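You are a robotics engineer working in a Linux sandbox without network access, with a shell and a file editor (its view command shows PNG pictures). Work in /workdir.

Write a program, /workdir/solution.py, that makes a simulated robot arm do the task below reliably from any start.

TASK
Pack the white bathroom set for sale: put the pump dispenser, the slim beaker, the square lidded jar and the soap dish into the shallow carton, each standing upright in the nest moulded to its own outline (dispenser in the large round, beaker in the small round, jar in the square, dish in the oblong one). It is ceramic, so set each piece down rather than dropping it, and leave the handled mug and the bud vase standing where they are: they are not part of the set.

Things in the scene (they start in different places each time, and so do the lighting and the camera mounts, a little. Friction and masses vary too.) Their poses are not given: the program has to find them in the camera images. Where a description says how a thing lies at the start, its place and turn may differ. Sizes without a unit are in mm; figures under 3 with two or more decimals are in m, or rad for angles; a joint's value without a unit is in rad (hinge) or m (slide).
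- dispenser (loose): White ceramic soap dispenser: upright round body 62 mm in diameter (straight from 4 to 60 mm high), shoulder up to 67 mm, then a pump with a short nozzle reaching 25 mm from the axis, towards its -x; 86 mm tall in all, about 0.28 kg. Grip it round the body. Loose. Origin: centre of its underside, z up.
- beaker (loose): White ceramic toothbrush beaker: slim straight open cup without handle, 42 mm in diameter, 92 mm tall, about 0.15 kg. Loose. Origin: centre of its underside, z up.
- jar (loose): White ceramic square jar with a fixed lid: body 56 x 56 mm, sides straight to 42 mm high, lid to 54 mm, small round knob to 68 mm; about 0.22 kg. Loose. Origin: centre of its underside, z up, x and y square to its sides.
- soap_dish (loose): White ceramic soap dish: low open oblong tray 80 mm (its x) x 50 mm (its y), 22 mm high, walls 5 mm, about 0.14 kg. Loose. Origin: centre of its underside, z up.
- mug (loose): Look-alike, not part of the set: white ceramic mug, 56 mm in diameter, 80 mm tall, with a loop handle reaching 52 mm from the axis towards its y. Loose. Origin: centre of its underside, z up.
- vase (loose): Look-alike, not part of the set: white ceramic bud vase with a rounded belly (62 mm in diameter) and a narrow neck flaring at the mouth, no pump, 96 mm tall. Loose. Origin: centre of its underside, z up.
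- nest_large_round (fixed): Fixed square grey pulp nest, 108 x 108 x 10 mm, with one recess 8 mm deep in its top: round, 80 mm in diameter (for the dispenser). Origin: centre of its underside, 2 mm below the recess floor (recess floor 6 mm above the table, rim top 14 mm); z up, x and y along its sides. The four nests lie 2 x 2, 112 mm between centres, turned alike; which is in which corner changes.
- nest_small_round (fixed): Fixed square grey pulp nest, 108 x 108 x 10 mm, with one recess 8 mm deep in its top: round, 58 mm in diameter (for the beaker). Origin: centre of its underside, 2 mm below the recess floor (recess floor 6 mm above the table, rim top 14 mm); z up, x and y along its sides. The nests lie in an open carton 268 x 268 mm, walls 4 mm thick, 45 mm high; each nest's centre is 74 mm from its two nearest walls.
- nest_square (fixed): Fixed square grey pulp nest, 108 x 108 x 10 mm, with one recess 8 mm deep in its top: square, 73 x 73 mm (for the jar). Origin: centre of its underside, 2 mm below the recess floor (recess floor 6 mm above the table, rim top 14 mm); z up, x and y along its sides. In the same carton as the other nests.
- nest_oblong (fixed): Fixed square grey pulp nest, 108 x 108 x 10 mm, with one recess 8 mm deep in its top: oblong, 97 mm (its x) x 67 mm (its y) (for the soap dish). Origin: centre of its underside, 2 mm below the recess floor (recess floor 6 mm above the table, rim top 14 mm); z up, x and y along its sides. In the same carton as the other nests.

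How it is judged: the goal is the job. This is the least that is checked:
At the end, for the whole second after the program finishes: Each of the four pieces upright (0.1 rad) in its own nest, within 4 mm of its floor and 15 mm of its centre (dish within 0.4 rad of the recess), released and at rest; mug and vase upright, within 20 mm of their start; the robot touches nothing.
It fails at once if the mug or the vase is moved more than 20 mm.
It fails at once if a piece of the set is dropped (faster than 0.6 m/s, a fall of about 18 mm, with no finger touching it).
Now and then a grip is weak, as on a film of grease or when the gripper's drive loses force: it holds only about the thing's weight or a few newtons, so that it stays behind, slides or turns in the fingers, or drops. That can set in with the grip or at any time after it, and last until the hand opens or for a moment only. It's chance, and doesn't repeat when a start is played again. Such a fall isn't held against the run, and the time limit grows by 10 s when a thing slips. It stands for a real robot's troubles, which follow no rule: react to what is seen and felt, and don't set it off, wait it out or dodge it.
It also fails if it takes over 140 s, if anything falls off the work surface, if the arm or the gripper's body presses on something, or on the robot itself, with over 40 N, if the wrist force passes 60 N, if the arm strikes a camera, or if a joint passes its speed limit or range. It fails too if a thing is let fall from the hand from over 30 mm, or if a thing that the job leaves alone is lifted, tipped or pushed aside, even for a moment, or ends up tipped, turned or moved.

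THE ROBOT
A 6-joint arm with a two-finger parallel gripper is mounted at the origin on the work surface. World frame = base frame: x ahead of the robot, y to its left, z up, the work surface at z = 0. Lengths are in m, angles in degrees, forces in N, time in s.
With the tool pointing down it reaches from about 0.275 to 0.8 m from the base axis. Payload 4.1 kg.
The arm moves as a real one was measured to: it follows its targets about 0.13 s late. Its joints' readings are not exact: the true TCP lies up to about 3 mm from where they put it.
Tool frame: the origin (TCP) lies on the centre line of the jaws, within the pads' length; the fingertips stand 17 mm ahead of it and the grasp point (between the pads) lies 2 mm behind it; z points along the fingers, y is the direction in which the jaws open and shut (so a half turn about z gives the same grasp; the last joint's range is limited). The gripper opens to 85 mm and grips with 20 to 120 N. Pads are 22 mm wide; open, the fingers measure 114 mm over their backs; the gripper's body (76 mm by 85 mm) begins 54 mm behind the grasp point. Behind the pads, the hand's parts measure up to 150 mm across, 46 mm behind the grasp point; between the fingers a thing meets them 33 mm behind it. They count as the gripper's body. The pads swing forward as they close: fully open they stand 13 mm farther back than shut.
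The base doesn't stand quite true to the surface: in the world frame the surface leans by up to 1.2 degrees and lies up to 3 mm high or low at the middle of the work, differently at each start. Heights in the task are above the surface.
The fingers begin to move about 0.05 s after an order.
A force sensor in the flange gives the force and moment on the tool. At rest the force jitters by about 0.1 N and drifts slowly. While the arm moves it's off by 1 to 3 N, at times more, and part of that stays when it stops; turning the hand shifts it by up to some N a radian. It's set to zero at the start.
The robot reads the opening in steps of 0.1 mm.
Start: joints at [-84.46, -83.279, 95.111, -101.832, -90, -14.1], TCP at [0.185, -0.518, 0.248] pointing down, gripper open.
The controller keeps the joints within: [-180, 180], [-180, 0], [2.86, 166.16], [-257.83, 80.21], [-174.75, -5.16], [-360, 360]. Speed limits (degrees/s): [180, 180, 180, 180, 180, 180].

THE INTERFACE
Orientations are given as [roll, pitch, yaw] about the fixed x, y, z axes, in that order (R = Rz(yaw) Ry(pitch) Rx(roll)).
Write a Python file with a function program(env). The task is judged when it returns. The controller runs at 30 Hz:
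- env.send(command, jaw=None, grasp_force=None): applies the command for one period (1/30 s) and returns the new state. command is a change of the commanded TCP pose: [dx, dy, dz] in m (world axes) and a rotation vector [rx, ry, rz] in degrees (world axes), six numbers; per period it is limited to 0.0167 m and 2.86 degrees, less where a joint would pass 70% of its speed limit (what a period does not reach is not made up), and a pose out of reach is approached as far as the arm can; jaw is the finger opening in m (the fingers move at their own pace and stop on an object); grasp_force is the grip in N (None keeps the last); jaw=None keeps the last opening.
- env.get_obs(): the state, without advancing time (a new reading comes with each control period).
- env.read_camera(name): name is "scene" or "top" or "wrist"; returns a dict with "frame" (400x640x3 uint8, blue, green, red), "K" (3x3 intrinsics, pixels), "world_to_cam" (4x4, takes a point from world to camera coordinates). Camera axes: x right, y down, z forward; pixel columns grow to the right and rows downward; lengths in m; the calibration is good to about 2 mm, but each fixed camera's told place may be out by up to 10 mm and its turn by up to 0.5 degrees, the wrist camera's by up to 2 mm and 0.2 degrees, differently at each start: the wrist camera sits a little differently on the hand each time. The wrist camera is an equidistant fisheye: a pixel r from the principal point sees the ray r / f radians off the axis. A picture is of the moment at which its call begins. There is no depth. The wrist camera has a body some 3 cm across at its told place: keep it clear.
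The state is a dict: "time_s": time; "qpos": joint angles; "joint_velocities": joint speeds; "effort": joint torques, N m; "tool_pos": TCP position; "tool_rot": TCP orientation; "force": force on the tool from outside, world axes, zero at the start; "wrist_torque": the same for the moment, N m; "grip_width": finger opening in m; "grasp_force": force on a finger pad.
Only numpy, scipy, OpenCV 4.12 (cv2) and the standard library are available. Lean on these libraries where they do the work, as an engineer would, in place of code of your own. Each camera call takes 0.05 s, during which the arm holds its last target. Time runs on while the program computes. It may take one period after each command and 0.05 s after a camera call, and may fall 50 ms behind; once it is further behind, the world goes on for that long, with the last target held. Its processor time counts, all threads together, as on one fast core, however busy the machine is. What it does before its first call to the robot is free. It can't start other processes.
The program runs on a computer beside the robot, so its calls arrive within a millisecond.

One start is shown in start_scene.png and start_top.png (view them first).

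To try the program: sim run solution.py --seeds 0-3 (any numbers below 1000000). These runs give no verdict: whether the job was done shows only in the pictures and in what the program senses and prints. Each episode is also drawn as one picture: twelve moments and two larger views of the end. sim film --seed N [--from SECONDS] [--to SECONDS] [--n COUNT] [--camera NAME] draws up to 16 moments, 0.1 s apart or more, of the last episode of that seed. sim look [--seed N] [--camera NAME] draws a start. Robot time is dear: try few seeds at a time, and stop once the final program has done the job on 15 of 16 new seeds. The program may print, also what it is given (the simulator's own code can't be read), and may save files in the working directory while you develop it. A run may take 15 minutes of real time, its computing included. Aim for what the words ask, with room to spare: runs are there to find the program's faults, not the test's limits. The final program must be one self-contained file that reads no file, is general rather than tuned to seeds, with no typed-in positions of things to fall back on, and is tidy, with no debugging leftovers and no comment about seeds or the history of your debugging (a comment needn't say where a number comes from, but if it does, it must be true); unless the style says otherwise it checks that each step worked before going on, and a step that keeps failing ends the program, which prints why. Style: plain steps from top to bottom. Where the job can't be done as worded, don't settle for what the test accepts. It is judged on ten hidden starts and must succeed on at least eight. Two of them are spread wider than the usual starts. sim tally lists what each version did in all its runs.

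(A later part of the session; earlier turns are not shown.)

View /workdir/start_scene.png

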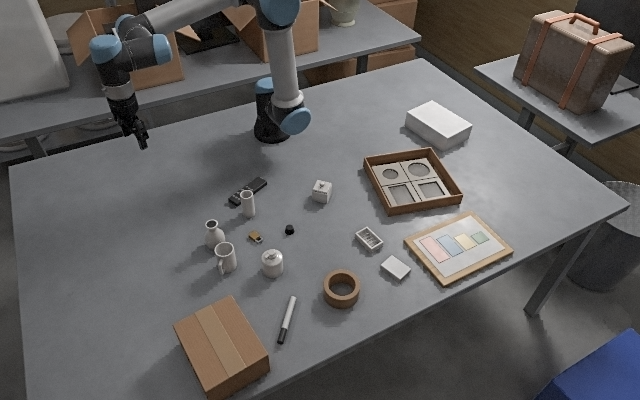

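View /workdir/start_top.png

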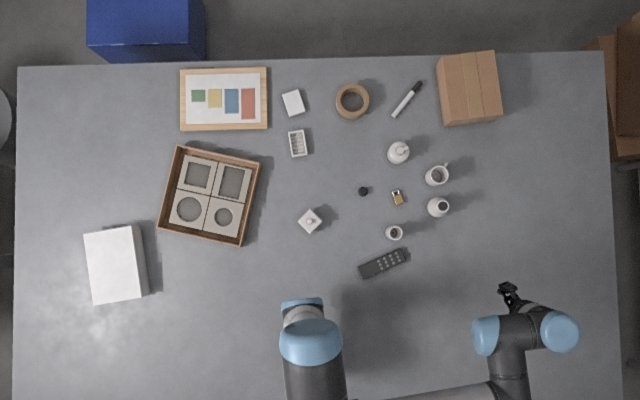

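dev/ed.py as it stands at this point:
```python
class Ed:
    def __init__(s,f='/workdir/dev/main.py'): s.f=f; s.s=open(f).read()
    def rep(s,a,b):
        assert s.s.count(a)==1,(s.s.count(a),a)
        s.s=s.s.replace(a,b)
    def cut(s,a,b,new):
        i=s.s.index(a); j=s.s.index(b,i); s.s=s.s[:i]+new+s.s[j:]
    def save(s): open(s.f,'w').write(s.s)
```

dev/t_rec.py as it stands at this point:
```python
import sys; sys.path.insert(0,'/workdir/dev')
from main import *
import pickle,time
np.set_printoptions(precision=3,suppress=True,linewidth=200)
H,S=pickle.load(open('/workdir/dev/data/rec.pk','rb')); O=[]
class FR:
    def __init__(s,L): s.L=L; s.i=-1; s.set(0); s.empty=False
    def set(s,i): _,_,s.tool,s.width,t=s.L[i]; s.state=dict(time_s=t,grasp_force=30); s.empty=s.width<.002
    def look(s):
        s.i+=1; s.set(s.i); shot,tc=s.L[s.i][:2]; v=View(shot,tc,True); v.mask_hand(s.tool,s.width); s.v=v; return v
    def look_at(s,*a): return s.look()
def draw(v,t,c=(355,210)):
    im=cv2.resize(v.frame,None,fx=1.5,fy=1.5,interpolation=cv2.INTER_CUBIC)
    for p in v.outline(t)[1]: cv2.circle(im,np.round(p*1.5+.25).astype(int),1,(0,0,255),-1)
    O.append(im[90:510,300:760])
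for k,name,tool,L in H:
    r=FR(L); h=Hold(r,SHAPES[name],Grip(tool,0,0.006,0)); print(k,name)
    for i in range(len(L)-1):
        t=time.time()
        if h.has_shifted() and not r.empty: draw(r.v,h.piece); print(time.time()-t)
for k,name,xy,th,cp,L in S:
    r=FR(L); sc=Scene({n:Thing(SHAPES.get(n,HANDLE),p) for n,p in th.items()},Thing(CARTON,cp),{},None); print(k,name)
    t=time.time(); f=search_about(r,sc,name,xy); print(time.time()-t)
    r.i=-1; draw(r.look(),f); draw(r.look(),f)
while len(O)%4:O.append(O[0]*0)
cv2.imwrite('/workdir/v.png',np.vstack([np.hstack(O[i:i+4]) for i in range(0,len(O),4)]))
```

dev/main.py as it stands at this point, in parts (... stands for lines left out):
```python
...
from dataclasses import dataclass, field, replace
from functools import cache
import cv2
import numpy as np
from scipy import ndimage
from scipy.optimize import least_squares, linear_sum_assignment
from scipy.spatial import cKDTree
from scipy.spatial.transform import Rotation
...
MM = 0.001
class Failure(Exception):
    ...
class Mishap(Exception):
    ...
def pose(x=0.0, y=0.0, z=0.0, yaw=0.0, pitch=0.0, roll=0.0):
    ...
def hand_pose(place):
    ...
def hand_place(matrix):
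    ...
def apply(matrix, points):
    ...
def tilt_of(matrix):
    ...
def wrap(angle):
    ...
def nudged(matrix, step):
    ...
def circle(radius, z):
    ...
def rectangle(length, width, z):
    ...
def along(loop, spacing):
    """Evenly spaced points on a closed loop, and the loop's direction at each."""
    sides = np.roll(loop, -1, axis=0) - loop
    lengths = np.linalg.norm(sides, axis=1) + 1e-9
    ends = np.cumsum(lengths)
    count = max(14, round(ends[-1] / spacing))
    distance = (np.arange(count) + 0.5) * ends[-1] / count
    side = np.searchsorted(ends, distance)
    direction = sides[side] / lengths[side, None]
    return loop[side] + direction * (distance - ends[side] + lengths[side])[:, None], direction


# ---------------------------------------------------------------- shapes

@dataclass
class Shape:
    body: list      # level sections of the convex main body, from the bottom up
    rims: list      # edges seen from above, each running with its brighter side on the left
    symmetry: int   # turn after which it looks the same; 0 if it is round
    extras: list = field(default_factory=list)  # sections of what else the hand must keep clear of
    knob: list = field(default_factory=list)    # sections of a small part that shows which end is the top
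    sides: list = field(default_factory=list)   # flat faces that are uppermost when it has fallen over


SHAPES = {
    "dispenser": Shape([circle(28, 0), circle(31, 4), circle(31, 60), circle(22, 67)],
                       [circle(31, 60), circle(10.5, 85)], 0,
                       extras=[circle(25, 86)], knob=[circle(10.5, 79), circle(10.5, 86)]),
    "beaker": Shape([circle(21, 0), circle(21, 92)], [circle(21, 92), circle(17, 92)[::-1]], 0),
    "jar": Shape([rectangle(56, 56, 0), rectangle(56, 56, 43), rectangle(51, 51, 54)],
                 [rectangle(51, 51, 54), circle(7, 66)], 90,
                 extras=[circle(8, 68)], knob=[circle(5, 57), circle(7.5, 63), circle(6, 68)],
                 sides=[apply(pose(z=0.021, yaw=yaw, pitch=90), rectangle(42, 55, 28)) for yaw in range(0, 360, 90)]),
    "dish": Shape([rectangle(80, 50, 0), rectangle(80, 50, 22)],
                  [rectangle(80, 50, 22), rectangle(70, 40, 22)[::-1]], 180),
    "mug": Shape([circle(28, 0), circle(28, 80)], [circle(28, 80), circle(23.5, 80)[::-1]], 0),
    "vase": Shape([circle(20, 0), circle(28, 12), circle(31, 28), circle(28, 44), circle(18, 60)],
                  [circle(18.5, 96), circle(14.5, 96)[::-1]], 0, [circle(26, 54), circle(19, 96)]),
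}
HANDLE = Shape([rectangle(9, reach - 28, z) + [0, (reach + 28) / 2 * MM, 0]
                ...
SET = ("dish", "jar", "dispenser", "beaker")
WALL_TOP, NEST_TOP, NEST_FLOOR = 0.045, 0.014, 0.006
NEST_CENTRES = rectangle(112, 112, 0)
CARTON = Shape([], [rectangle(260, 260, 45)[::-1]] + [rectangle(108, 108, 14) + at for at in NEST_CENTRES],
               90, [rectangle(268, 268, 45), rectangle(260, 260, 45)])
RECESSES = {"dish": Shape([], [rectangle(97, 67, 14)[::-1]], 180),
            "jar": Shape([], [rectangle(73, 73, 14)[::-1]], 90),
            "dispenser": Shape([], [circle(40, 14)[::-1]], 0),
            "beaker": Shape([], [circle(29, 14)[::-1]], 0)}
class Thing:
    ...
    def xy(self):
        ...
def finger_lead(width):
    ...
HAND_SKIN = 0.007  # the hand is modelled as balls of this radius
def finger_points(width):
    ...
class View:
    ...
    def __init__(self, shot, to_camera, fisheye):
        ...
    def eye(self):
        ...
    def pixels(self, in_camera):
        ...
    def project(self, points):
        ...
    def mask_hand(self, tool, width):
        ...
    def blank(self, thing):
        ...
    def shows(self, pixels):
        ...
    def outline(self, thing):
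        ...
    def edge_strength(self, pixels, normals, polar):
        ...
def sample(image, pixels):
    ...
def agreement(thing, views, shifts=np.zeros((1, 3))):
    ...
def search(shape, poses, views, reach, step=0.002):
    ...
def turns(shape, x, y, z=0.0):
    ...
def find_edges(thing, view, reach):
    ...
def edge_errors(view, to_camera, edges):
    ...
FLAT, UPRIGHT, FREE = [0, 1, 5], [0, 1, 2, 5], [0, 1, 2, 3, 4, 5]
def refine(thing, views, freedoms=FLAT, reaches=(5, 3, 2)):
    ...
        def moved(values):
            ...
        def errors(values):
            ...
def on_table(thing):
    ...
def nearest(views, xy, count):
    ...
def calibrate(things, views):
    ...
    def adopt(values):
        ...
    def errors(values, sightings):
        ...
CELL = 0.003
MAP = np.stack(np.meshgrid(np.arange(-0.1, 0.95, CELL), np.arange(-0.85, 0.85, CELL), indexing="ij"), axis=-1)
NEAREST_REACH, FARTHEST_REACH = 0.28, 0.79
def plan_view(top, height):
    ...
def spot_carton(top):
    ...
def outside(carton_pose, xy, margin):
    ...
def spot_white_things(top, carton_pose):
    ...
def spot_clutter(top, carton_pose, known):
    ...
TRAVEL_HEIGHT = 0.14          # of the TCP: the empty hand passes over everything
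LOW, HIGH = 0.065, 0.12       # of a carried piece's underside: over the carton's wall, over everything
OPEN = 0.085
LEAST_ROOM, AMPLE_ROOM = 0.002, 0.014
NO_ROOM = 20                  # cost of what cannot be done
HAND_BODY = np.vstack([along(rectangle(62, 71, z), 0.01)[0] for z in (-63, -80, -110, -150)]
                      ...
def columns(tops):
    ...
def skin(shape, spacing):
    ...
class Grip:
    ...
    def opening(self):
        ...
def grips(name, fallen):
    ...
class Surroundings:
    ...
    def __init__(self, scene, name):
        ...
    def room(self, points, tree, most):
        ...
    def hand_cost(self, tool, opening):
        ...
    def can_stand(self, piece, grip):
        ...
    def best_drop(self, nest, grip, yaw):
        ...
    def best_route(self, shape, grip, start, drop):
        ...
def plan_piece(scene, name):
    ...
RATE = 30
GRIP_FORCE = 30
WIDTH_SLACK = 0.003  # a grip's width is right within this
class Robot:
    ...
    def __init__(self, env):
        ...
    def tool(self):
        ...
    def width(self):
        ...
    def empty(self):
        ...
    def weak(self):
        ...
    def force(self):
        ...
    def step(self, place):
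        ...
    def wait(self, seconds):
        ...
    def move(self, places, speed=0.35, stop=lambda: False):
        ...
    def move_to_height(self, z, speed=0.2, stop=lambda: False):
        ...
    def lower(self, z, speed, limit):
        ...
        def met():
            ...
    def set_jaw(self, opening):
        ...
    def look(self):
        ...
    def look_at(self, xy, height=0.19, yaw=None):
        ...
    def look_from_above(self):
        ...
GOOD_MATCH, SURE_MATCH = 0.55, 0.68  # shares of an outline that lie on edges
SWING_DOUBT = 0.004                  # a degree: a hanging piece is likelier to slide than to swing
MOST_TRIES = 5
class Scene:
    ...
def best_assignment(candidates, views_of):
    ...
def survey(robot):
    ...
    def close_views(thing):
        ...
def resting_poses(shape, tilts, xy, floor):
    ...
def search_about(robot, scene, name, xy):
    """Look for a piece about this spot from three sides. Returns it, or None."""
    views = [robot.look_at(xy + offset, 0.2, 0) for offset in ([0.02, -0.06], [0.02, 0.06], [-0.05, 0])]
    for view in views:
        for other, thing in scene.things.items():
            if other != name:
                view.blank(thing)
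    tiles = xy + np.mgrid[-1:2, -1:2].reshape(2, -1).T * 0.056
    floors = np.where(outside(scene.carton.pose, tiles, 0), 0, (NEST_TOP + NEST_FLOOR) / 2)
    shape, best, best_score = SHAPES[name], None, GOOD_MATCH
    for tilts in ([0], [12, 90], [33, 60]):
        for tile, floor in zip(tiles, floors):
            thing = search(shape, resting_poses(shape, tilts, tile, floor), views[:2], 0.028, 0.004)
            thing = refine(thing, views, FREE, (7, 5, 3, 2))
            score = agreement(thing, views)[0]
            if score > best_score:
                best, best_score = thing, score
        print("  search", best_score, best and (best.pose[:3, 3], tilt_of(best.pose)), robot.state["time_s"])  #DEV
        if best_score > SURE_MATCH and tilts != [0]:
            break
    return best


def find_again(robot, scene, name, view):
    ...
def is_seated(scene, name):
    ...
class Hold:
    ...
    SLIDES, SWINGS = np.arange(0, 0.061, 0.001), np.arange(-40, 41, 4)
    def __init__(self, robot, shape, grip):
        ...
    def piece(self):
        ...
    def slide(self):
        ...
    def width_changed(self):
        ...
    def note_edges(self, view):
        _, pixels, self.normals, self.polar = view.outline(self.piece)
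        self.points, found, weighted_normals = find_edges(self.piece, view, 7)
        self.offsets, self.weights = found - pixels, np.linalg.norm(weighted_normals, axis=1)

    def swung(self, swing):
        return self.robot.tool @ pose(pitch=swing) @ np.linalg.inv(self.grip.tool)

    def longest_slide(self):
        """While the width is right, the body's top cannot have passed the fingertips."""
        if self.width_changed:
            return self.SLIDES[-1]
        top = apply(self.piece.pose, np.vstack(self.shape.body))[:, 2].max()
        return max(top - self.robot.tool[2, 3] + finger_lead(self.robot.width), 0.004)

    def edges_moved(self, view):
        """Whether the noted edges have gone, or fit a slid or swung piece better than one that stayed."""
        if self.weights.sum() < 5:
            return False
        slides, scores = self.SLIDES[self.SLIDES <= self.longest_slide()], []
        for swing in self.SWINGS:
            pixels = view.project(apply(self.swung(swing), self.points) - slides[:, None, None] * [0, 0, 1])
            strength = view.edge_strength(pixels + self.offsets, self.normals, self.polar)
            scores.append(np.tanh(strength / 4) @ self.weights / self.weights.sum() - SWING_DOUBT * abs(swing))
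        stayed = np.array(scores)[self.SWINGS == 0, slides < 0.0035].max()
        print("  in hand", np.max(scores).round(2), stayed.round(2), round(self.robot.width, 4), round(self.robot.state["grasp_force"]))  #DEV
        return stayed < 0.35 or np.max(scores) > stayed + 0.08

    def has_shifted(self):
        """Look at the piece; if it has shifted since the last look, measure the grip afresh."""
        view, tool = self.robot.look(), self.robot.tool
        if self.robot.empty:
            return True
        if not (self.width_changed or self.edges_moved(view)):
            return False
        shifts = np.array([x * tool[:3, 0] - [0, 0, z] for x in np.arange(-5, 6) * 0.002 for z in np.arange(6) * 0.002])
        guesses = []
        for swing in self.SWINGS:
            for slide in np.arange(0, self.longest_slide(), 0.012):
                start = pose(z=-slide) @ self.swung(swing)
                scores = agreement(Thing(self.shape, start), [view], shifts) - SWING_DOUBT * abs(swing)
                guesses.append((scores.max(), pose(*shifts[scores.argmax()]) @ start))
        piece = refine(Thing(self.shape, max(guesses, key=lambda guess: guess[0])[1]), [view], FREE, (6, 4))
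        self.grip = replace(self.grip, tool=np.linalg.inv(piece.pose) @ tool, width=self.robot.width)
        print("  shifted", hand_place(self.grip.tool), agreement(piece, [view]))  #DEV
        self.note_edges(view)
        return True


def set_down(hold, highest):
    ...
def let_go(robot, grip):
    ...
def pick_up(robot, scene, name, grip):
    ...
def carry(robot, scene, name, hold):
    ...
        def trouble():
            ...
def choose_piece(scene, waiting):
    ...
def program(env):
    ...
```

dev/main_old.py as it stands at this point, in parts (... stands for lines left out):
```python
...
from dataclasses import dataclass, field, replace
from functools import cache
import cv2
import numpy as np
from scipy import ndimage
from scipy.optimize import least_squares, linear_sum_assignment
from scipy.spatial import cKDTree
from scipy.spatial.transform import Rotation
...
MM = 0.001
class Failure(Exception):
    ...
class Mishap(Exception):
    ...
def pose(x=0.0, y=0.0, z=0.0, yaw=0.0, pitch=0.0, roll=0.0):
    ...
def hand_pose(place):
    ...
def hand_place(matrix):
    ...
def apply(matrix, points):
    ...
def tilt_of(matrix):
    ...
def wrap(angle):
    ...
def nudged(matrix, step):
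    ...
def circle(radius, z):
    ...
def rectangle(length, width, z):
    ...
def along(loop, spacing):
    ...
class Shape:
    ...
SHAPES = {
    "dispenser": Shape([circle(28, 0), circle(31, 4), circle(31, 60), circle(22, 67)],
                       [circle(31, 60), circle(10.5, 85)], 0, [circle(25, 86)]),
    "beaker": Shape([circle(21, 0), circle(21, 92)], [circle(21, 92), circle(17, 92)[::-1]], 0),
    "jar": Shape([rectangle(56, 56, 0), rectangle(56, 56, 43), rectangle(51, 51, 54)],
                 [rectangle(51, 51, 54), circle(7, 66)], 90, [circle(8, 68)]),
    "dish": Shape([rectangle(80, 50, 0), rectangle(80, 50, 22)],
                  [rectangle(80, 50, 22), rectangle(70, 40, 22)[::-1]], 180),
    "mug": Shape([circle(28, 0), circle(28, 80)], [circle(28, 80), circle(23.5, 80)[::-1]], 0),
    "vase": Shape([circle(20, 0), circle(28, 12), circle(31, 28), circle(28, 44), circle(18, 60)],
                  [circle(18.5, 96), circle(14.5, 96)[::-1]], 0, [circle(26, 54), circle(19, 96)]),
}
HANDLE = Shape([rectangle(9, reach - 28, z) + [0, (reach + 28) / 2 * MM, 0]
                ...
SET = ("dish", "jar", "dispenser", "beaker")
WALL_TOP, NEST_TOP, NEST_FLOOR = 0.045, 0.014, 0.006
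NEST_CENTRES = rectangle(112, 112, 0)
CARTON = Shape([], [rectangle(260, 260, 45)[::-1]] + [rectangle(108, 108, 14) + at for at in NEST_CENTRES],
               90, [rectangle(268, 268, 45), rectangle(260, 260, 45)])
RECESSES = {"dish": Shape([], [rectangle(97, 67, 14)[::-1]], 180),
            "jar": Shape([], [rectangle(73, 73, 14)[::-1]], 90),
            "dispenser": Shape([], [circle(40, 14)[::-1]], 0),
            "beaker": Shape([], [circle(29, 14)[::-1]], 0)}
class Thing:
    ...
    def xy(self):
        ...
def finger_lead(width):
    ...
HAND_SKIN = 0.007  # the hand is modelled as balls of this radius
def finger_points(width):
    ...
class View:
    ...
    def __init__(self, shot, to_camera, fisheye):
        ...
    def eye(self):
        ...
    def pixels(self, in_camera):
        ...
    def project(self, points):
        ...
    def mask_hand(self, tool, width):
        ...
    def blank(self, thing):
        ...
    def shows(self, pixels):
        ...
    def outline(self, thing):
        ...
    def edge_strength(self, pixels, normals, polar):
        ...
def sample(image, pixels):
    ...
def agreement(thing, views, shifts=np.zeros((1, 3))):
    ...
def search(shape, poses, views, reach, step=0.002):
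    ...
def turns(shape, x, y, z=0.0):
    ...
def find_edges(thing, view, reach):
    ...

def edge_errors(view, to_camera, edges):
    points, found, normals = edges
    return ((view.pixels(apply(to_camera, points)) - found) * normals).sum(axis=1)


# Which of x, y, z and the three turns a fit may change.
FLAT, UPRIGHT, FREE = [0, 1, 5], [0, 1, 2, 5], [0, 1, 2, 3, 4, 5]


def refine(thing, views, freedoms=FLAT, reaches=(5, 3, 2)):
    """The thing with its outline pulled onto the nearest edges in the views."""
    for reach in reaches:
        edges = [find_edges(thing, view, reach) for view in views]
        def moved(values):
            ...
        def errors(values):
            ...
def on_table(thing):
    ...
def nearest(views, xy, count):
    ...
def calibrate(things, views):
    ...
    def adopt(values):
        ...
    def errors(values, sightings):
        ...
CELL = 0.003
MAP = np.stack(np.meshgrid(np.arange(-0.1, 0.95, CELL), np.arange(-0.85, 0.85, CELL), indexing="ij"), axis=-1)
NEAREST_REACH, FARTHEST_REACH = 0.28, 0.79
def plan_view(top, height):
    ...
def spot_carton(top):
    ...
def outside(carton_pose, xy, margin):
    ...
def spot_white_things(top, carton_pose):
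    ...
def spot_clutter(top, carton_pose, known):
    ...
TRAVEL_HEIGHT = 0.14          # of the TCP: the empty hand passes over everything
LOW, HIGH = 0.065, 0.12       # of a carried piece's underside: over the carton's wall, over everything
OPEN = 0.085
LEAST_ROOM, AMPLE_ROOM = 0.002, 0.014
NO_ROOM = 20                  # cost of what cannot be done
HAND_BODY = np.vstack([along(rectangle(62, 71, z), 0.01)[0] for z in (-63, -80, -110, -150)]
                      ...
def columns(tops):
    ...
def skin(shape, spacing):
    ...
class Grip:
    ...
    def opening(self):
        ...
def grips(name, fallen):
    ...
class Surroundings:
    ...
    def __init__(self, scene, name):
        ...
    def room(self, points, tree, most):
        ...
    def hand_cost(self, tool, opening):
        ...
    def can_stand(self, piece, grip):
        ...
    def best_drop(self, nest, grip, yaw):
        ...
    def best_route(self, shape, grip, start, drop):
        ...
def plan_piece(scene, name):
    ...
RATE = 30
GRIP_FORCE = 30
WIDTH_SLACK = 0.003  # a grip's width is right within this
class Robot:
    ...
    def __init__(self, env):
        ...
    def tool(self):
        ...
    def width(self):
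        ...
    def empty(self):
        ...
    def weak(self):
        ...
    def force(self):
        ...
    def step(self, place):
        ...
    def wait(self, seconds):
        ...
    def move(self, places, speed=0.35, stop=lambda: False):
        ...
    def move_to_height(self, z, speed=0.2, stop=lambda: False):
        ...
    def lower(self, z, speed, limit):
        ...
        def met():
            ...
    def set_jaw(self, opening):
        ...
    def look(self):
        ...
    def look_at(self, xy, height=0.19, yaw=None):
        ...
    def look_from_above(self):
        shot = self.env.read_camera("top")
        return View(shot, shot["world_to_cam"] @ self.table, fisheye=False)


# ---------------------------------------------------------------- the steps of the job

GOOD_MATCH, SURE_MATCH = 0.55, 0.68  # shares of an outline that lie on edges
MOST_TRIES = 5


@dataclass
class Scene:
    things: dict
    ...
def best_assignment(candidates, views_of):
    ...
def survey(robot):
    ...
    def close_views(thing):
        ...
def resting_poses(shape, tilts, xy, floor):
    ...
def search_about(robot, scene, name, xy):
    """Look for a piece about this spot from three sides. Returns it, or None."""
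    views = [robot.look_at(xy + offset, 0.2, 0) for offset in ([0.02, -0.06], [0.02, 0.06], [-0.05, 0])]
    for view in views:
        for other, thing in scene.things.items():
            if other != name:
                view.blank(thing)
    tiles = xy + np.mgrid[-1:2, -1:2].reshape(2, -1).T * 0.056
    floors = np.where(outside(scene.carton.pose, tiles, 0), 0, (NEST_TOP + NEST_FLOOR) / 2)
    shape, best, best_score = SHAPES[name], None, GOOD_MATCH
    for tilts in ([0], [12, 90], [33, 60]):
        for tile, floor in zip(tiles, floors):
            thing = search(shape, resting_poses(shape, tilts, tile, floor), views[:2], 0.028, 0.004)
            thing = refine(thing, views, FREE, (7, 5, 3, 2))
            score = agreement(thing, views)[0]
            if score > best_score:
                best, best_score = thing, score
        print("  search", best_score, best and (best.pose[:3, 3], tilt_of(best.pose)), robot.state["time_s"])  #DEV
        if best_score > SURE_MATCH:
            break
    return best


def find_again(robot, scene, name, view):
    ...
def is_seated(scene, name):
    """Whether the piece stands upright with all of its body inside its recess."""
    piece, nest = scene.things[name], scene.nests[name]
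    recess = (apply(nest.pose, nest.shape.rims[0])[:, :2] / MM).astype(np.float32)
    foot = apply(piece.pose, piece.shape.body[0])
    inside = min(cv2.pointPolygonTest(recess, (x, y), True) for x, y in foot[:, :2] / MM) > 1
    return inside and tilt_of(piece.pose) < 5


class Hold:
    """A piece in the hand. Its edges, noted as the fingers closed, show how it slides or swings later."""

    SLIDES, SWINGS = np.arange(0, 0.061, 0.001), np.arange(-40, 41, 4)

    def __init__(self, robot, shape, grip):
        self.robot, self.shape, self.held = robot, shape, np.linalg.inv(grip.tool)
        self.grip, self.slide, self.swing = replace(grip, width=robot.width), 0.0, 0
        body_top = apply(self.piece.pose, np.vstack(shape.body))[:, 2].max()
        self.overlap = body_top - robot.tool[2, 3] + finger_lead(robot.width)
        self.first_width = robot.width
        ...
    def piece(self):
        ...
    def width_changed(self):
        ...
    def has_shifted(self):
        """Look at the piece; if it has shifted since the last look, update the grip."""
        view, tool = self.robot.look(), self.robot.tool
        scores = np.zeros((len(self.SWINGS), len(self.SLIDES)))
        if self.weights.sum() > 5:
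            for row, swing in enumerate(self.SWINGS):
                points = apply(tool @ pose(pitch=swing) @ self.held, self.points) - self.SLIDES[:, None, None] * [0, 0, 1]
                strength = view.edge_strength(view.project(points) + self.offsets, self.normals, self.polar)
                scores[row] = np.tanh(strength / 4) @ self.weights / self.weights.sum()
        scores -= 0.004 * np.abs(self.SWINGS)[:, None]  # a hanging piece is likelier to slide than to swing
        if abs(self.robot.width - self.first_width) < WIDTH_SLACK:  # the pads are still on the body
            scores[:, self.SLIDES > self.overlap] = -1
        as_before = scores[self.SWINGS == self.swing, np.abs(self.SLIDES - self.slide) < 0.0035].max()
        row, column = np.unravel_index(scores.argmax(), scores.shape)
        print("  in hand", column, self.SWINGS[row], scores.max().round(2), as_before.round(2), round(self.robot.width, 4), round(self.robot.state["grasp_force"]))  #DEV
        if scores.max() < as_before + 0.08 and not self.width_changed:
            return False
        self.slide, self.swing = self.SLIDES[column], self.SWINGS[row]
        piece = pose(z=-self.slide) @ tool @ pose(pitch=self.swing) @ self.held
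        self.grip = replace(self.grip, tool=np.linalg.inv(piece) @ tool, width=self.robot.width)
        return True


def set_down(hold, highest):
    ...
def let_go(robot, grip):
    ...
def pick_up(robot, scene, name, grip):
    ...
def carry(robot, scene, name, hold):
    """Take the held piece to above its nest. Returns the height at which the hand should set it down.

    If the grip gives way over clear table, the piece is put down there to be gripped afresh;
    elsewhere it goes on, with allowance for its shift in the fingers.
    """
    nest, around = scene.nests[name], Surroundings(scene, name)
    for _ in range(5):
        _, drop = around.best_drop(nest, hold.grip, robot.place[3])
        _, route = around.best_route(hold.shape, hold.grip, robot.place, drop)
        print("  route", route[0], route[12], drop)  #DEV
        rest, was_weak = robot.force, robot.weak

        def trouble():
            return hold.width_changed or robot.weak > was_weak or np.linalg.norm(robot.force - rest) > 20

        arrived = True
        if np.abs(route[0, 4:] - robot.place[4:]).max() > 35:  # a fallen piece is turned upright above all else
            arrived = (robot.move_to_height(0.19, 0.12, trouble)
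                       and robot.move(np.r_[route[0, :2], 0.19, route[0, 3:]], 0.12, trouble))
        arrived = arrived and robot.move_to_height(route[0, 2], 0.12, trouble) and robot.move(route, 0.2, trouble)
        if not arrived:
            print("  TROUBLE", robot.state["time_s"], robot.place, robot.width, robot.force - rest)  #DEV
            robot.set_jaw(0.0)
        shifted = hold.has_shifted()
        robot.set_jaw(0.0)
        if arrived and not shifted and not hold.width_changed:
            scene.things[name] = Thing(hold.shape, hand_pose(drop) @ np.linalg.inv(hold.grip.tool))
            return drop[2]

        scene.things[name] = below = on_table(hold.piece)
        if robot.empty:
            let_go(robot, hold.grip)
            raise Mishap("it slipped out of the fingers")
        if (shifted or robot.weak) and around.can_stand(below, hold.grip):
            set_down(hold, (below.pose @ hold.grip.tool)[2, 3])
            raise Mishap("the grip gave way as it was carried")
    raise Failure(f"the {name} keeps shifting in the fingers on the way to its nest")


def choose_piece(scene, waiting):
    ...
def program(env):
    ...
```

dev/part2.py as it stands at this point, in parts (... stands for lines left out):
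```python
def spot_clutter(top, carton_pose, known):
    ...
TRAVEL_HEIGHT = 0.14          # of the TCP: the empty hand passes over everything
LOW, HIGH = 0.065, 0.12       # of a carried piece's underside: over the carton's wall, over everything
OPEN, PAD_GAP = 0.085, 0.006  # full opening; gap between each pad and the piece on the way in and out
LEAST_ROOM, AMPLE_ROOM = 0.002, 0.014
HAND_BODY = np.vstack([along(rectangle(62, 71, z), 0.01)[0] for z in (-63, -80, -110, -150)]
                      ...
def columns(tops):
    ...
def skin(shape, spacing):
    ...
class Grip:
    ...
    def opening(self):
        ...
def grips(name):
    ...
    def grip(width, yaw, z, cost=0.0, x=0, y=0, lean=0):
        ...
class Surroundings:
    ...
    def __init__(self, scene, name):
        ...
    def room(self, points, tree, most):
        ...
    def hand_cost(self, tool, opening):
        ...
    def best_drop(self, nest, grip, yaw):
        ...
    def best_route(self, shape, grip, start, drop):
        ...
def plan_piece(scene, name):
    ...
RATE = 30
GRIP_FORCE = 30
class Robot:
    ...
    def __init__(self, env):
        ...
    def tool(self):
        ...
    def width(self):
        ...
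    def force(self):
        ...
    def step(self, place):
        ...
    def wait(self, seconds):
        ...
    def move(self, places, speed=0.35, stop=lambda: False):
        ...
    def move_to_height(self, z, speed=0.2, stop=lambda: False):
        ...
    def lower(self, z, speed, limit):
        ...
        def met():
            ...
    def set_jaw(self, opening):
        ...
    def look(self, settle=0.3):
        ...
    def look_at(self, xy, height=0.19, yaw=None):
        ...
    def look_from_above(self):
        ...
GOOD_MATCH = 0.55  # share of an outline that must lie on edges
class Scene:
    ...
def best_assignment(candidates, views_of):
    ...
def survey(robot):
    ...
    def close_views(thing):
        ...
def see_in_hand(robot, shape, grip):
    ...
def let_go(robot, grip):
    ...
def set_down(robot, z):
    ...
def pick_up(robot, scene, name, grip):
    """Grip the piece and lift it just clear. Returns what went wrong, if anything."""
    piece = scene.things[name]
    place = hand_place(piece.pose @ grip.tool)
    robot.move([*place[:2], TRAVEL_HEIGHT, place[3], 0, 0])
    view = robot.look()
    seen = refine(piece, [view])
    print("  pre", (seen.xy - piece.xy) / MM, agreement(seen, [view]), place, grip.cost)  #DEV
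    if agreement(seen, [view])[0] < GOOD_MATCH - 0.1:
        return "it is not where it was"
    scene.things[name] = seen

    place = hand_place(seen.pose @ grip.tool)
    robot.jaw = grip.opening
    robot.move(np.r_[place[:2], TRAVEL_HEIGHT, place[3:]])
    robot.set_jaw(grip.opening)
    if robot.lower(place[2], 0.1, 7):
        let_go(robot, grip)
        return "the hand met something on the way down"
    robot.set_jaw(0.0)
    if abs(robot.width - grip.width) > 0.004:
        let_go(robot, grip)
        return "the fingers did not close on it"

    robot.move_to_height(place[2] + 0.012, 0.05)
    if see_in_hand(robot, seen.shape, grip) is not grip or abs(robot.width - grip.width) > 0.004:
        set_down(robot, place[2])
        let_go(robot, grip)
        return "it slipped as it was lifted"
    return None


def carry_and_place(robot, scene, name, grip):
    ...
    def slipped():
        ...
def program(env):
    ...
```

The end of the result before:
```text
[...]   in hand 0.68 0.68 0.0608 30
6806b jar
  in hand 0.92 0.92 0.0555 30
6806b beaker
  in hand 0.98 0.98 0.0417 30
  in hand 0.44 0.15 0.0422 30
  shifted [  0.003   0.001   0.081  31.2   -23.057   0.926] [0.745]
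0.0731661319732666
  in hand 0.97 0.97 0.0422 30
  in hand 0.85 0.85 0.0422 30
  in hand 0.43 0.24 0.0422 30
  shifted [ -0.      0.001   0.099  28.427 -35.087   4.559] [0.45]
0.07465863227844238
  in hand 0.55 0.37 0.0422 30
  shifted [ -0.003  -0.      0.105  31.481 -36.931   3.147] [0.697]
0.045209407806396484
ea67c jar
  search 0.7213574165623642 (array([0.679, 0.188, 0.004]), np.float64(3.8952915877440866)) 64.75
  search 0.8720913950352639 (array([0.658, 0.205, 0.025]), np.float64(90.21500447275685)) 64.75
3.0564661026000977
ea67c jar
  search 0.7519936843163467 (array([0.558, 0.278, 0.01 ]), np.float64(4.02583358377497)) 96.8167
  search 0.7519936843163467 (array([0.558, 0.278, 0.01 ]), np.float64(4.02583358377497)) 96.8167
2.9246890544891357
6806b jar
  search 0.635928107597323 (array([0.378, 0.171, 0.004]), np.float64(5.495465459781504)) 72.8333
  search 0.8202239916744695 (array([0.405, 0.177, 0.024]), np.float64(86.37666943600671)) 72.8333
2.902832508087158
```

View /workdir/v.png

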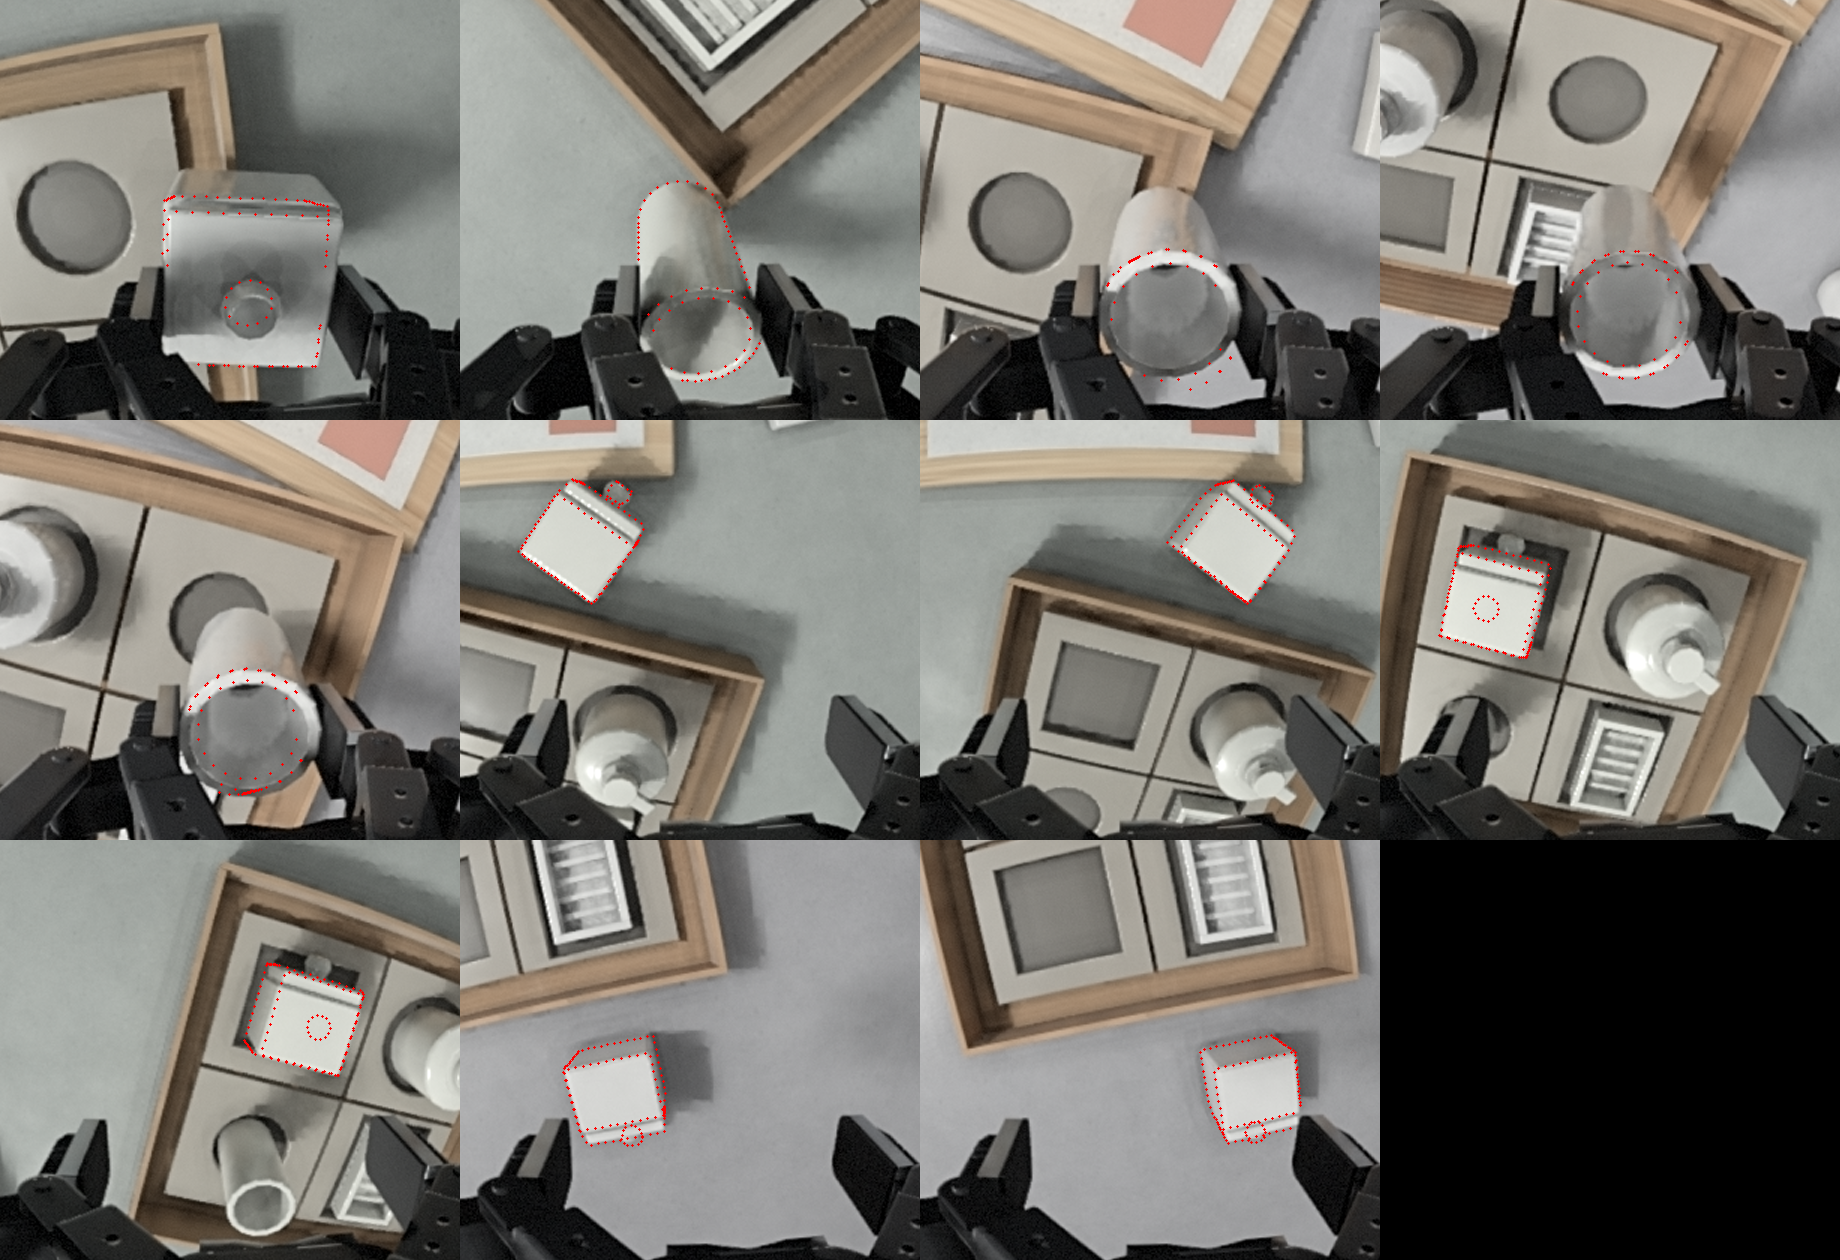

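```bash
cd /workdir; python3 - <<'E'
import sys; sys.path.insert(0,'/workdir/dev')
from ed import Ed
e=Ed()
e.rep('pose(z=0.021, yaw=yaw, pitch=90), rectangle(42, 55, 28)','pose(z=0.022, yaw=yaw, pitch=90), rectangle(40, 53, 28)')
e.rep('for tilts in ([0], [12, 90], [33, 60]):','for tilts in ([0], [90], [12], [33, 60]):')
e.rep('''        if best_score > SURE_MATCH and tilts != [0]:
''','''        if best_score > SURE_MATCH and tilts != [0]:  # the jar looks much the same standing and lying
''')
e.rep('0.55, 0.68 ','0.55, 0.75 ')
e.rep('''    SLIDES, SWINGS = np.arange(0, 0.061, 0.001), np.arange(-40, 41, 4)

''','')
e.rep('''    def longest_slide(self):''','''    def possible_swings(self):
        """A loosely held piece swings about the pads until its middle hangs below them."""
        tool = self.robot.tool
        middle = apply(self.piece.pose, np.vstack(self.shape.body).mean(axis=0) * 0.85)
        x, _, z = apply(np.linalg.inv(tool), middle) - [0, 0, finger_lead(self.robot.width) - 0.008]
        plumb = np.clip(np.degrees(np.arctan2(-tool[2, 0], -tool[2, 2]) - np.arctan2(x, z)), -60, 60)
        return 4 * np.arange(round(min(plumb, 0) / 4) - 2, round(max(plumb, 0) / 4) + 3)

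    def longest_slide(self):''')
e.rep('return self.SLIDES[-1]','return 0.06')
e.rep('''        slides, scores = self.SLIDES[self.SLIDES <= self.longest_slide()], []
        for swing in self.SWINGS:''','''        slides, swings, scores = np.arange(0, self.longest_slide(), 0.001), self.possible_swings(), []
        for swing in swings:''')
e.rep('[self.SWINGS == 0,','[swings == 0,')
e.rep('        for swing in self.SWINGS:','        for swing in self.possible_swings():')
e.rep('[view], FREE, (6, 4))','[view], SHIFT, (6, 4))')
e.rep('FLAT, UPRIGHT, FREE = [0, 1, 5], [0, 1, 2, 5], [0, 1, 2, 3, 4, 5]','FLAT, SHIFT, UPRIGHT, FREE = [0, 1, 5], [0, 1, 2], [0, 1, 2, 5], [0, 1, 2, 3, 4, 5]')
e.rep('''    for _ in range(5):
        _, drop''','''    for attempt in range(5):
        _, drop''')
e.rep('''        robot.set_jaw(0.0)
        if arrived and not shifted and not hold.width_changed:''','''        if arrived and not robot.empty and (not shifted or attempt >= 2):''')
e.rep('''            print("  TROUBLE", robot.state["time_s"], robot.place, robot.width, robot.force - rest)  #DEV
            robot.set_jaw(0.0)
''','''            print("  TROUBLE", robot.state["time_s"], robot.place, robot.width, robot.force - rest)  #DEV
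            robot.set_jaw(0.0)  # let the fingers settle
''')
e.rep('''        view, tool = self.robot.look(), self.robot.tool
        if self.robot.empty:
''','''        view = self.robot.look()
        if self.width_changed:
            self.robot.set_jaw(0.0)
            view = self.robot.look()
        tool = self.robot.tool
        if self.robot.empty:
''') if 0 else None
e.save()
E
OMP_NUM_THREADS=1 python3 dev/t_rec.py | grep -v -e '^[0-9]\.'
```

View /workdir/v.png

```text
e7b92 dish
  in hand 0.93 0.93 0.0491 30
  in hand 0.92 0.92 0.0491 30
e7b92 jar
  in hand 0.91 0.91 0.0555 30
  in hand 0.43 0.21 0.0549 30
  shifted [ -0.      0.005   0.053 -90.      0.     -0.   ] [0.531]
  in hand 0.71 0.71 0.0549 30
  in hand 0.67 0.67 0.0549 30
  in hand 0.73 0.73 0.0549 30
  in hand 0.66 0.66 0.0549 30
ea67c dispenser
  in hand 0.84 0.84 0.0608 30
  in hand 0.76 0.76 0.0608 30
ea67c dish
  in hand 0.95 0.95 0.0491 30
  in hand 0.89 0.88 0.0491 30
ea67c jar
  in hand 0.87 0.87 0.0555 30
ea67c beaker
  in hand 0.97 0.97 0.0407 30
  in hand 0.55 0.29 0.0397 30
  shifted [  0.014  -0.003   0.097 -10.      8.     -0.   ] [0.714]
  in hand 0.93 0.93 0.0397 30
ea67c jar
  in hand 0.78 0.78 0.0564 30
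  in hand 0.67 0.67 0.0564 30
6806b dish
  in hand 0.94 0.94 0.049 30
  in hand 0.91 0.91 0.049 30
6806b dispenser
  in hand 0.89 0.89 0.0608 30
  in hand 0.68 0.68 0.0608 30
6806b jar
  in hand 0.92 0.92 0.0555 30
6806b beaker
  in hand 0.98 0.98 0.0417 30
  in hand 0.44 0.15 0.0422 30
  shifted [-0.001 -0.001  0.087 30.     4.    -0.   ] [0.419]
  in hand 0.88 0.88 0.0422 30
  in hand 0.63 0.63 0.0422 30
  in hand 0.28 0.22 0.0422 30
  shifted [ 0.005  0.005  0.092 30.     4.    -0.   ] [0.484]
  in hand 0.44 0.36 0.0422 30
  shifted [-0.002 -0.002  0.087 30.     8.    -0.   ] [0.642]
ea67c jar
  search 0.7213574165623642 (array([0.679, 0.188, 0.004]), np.float64(3.8952915877440866)) 64.75
  search 0.8528109113215067 (array([0.657, 0.206, 0.027]), np.float64(89.49870409237636)) 64.75
ea67c jar
  search 0.7519936843163467 (array([0.558, 0.278, 0.01 ]), np.float64(4.02583358377497)) 96.8167
  search 0.8528075071235912 (array([0.534, 0.285, 0.034]), np.float64(92.39356397197524)) 96.8167
6806b jar
  search 0.635928107597323 (array([0.378, 0.171, 0.004]), np.float64(5.495465459781504)) 72.8333
  search 0.7607835920034464 (array([0.406, 0.177, 0.025]), np.float64(84.1785260862589)) 72.8333
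```

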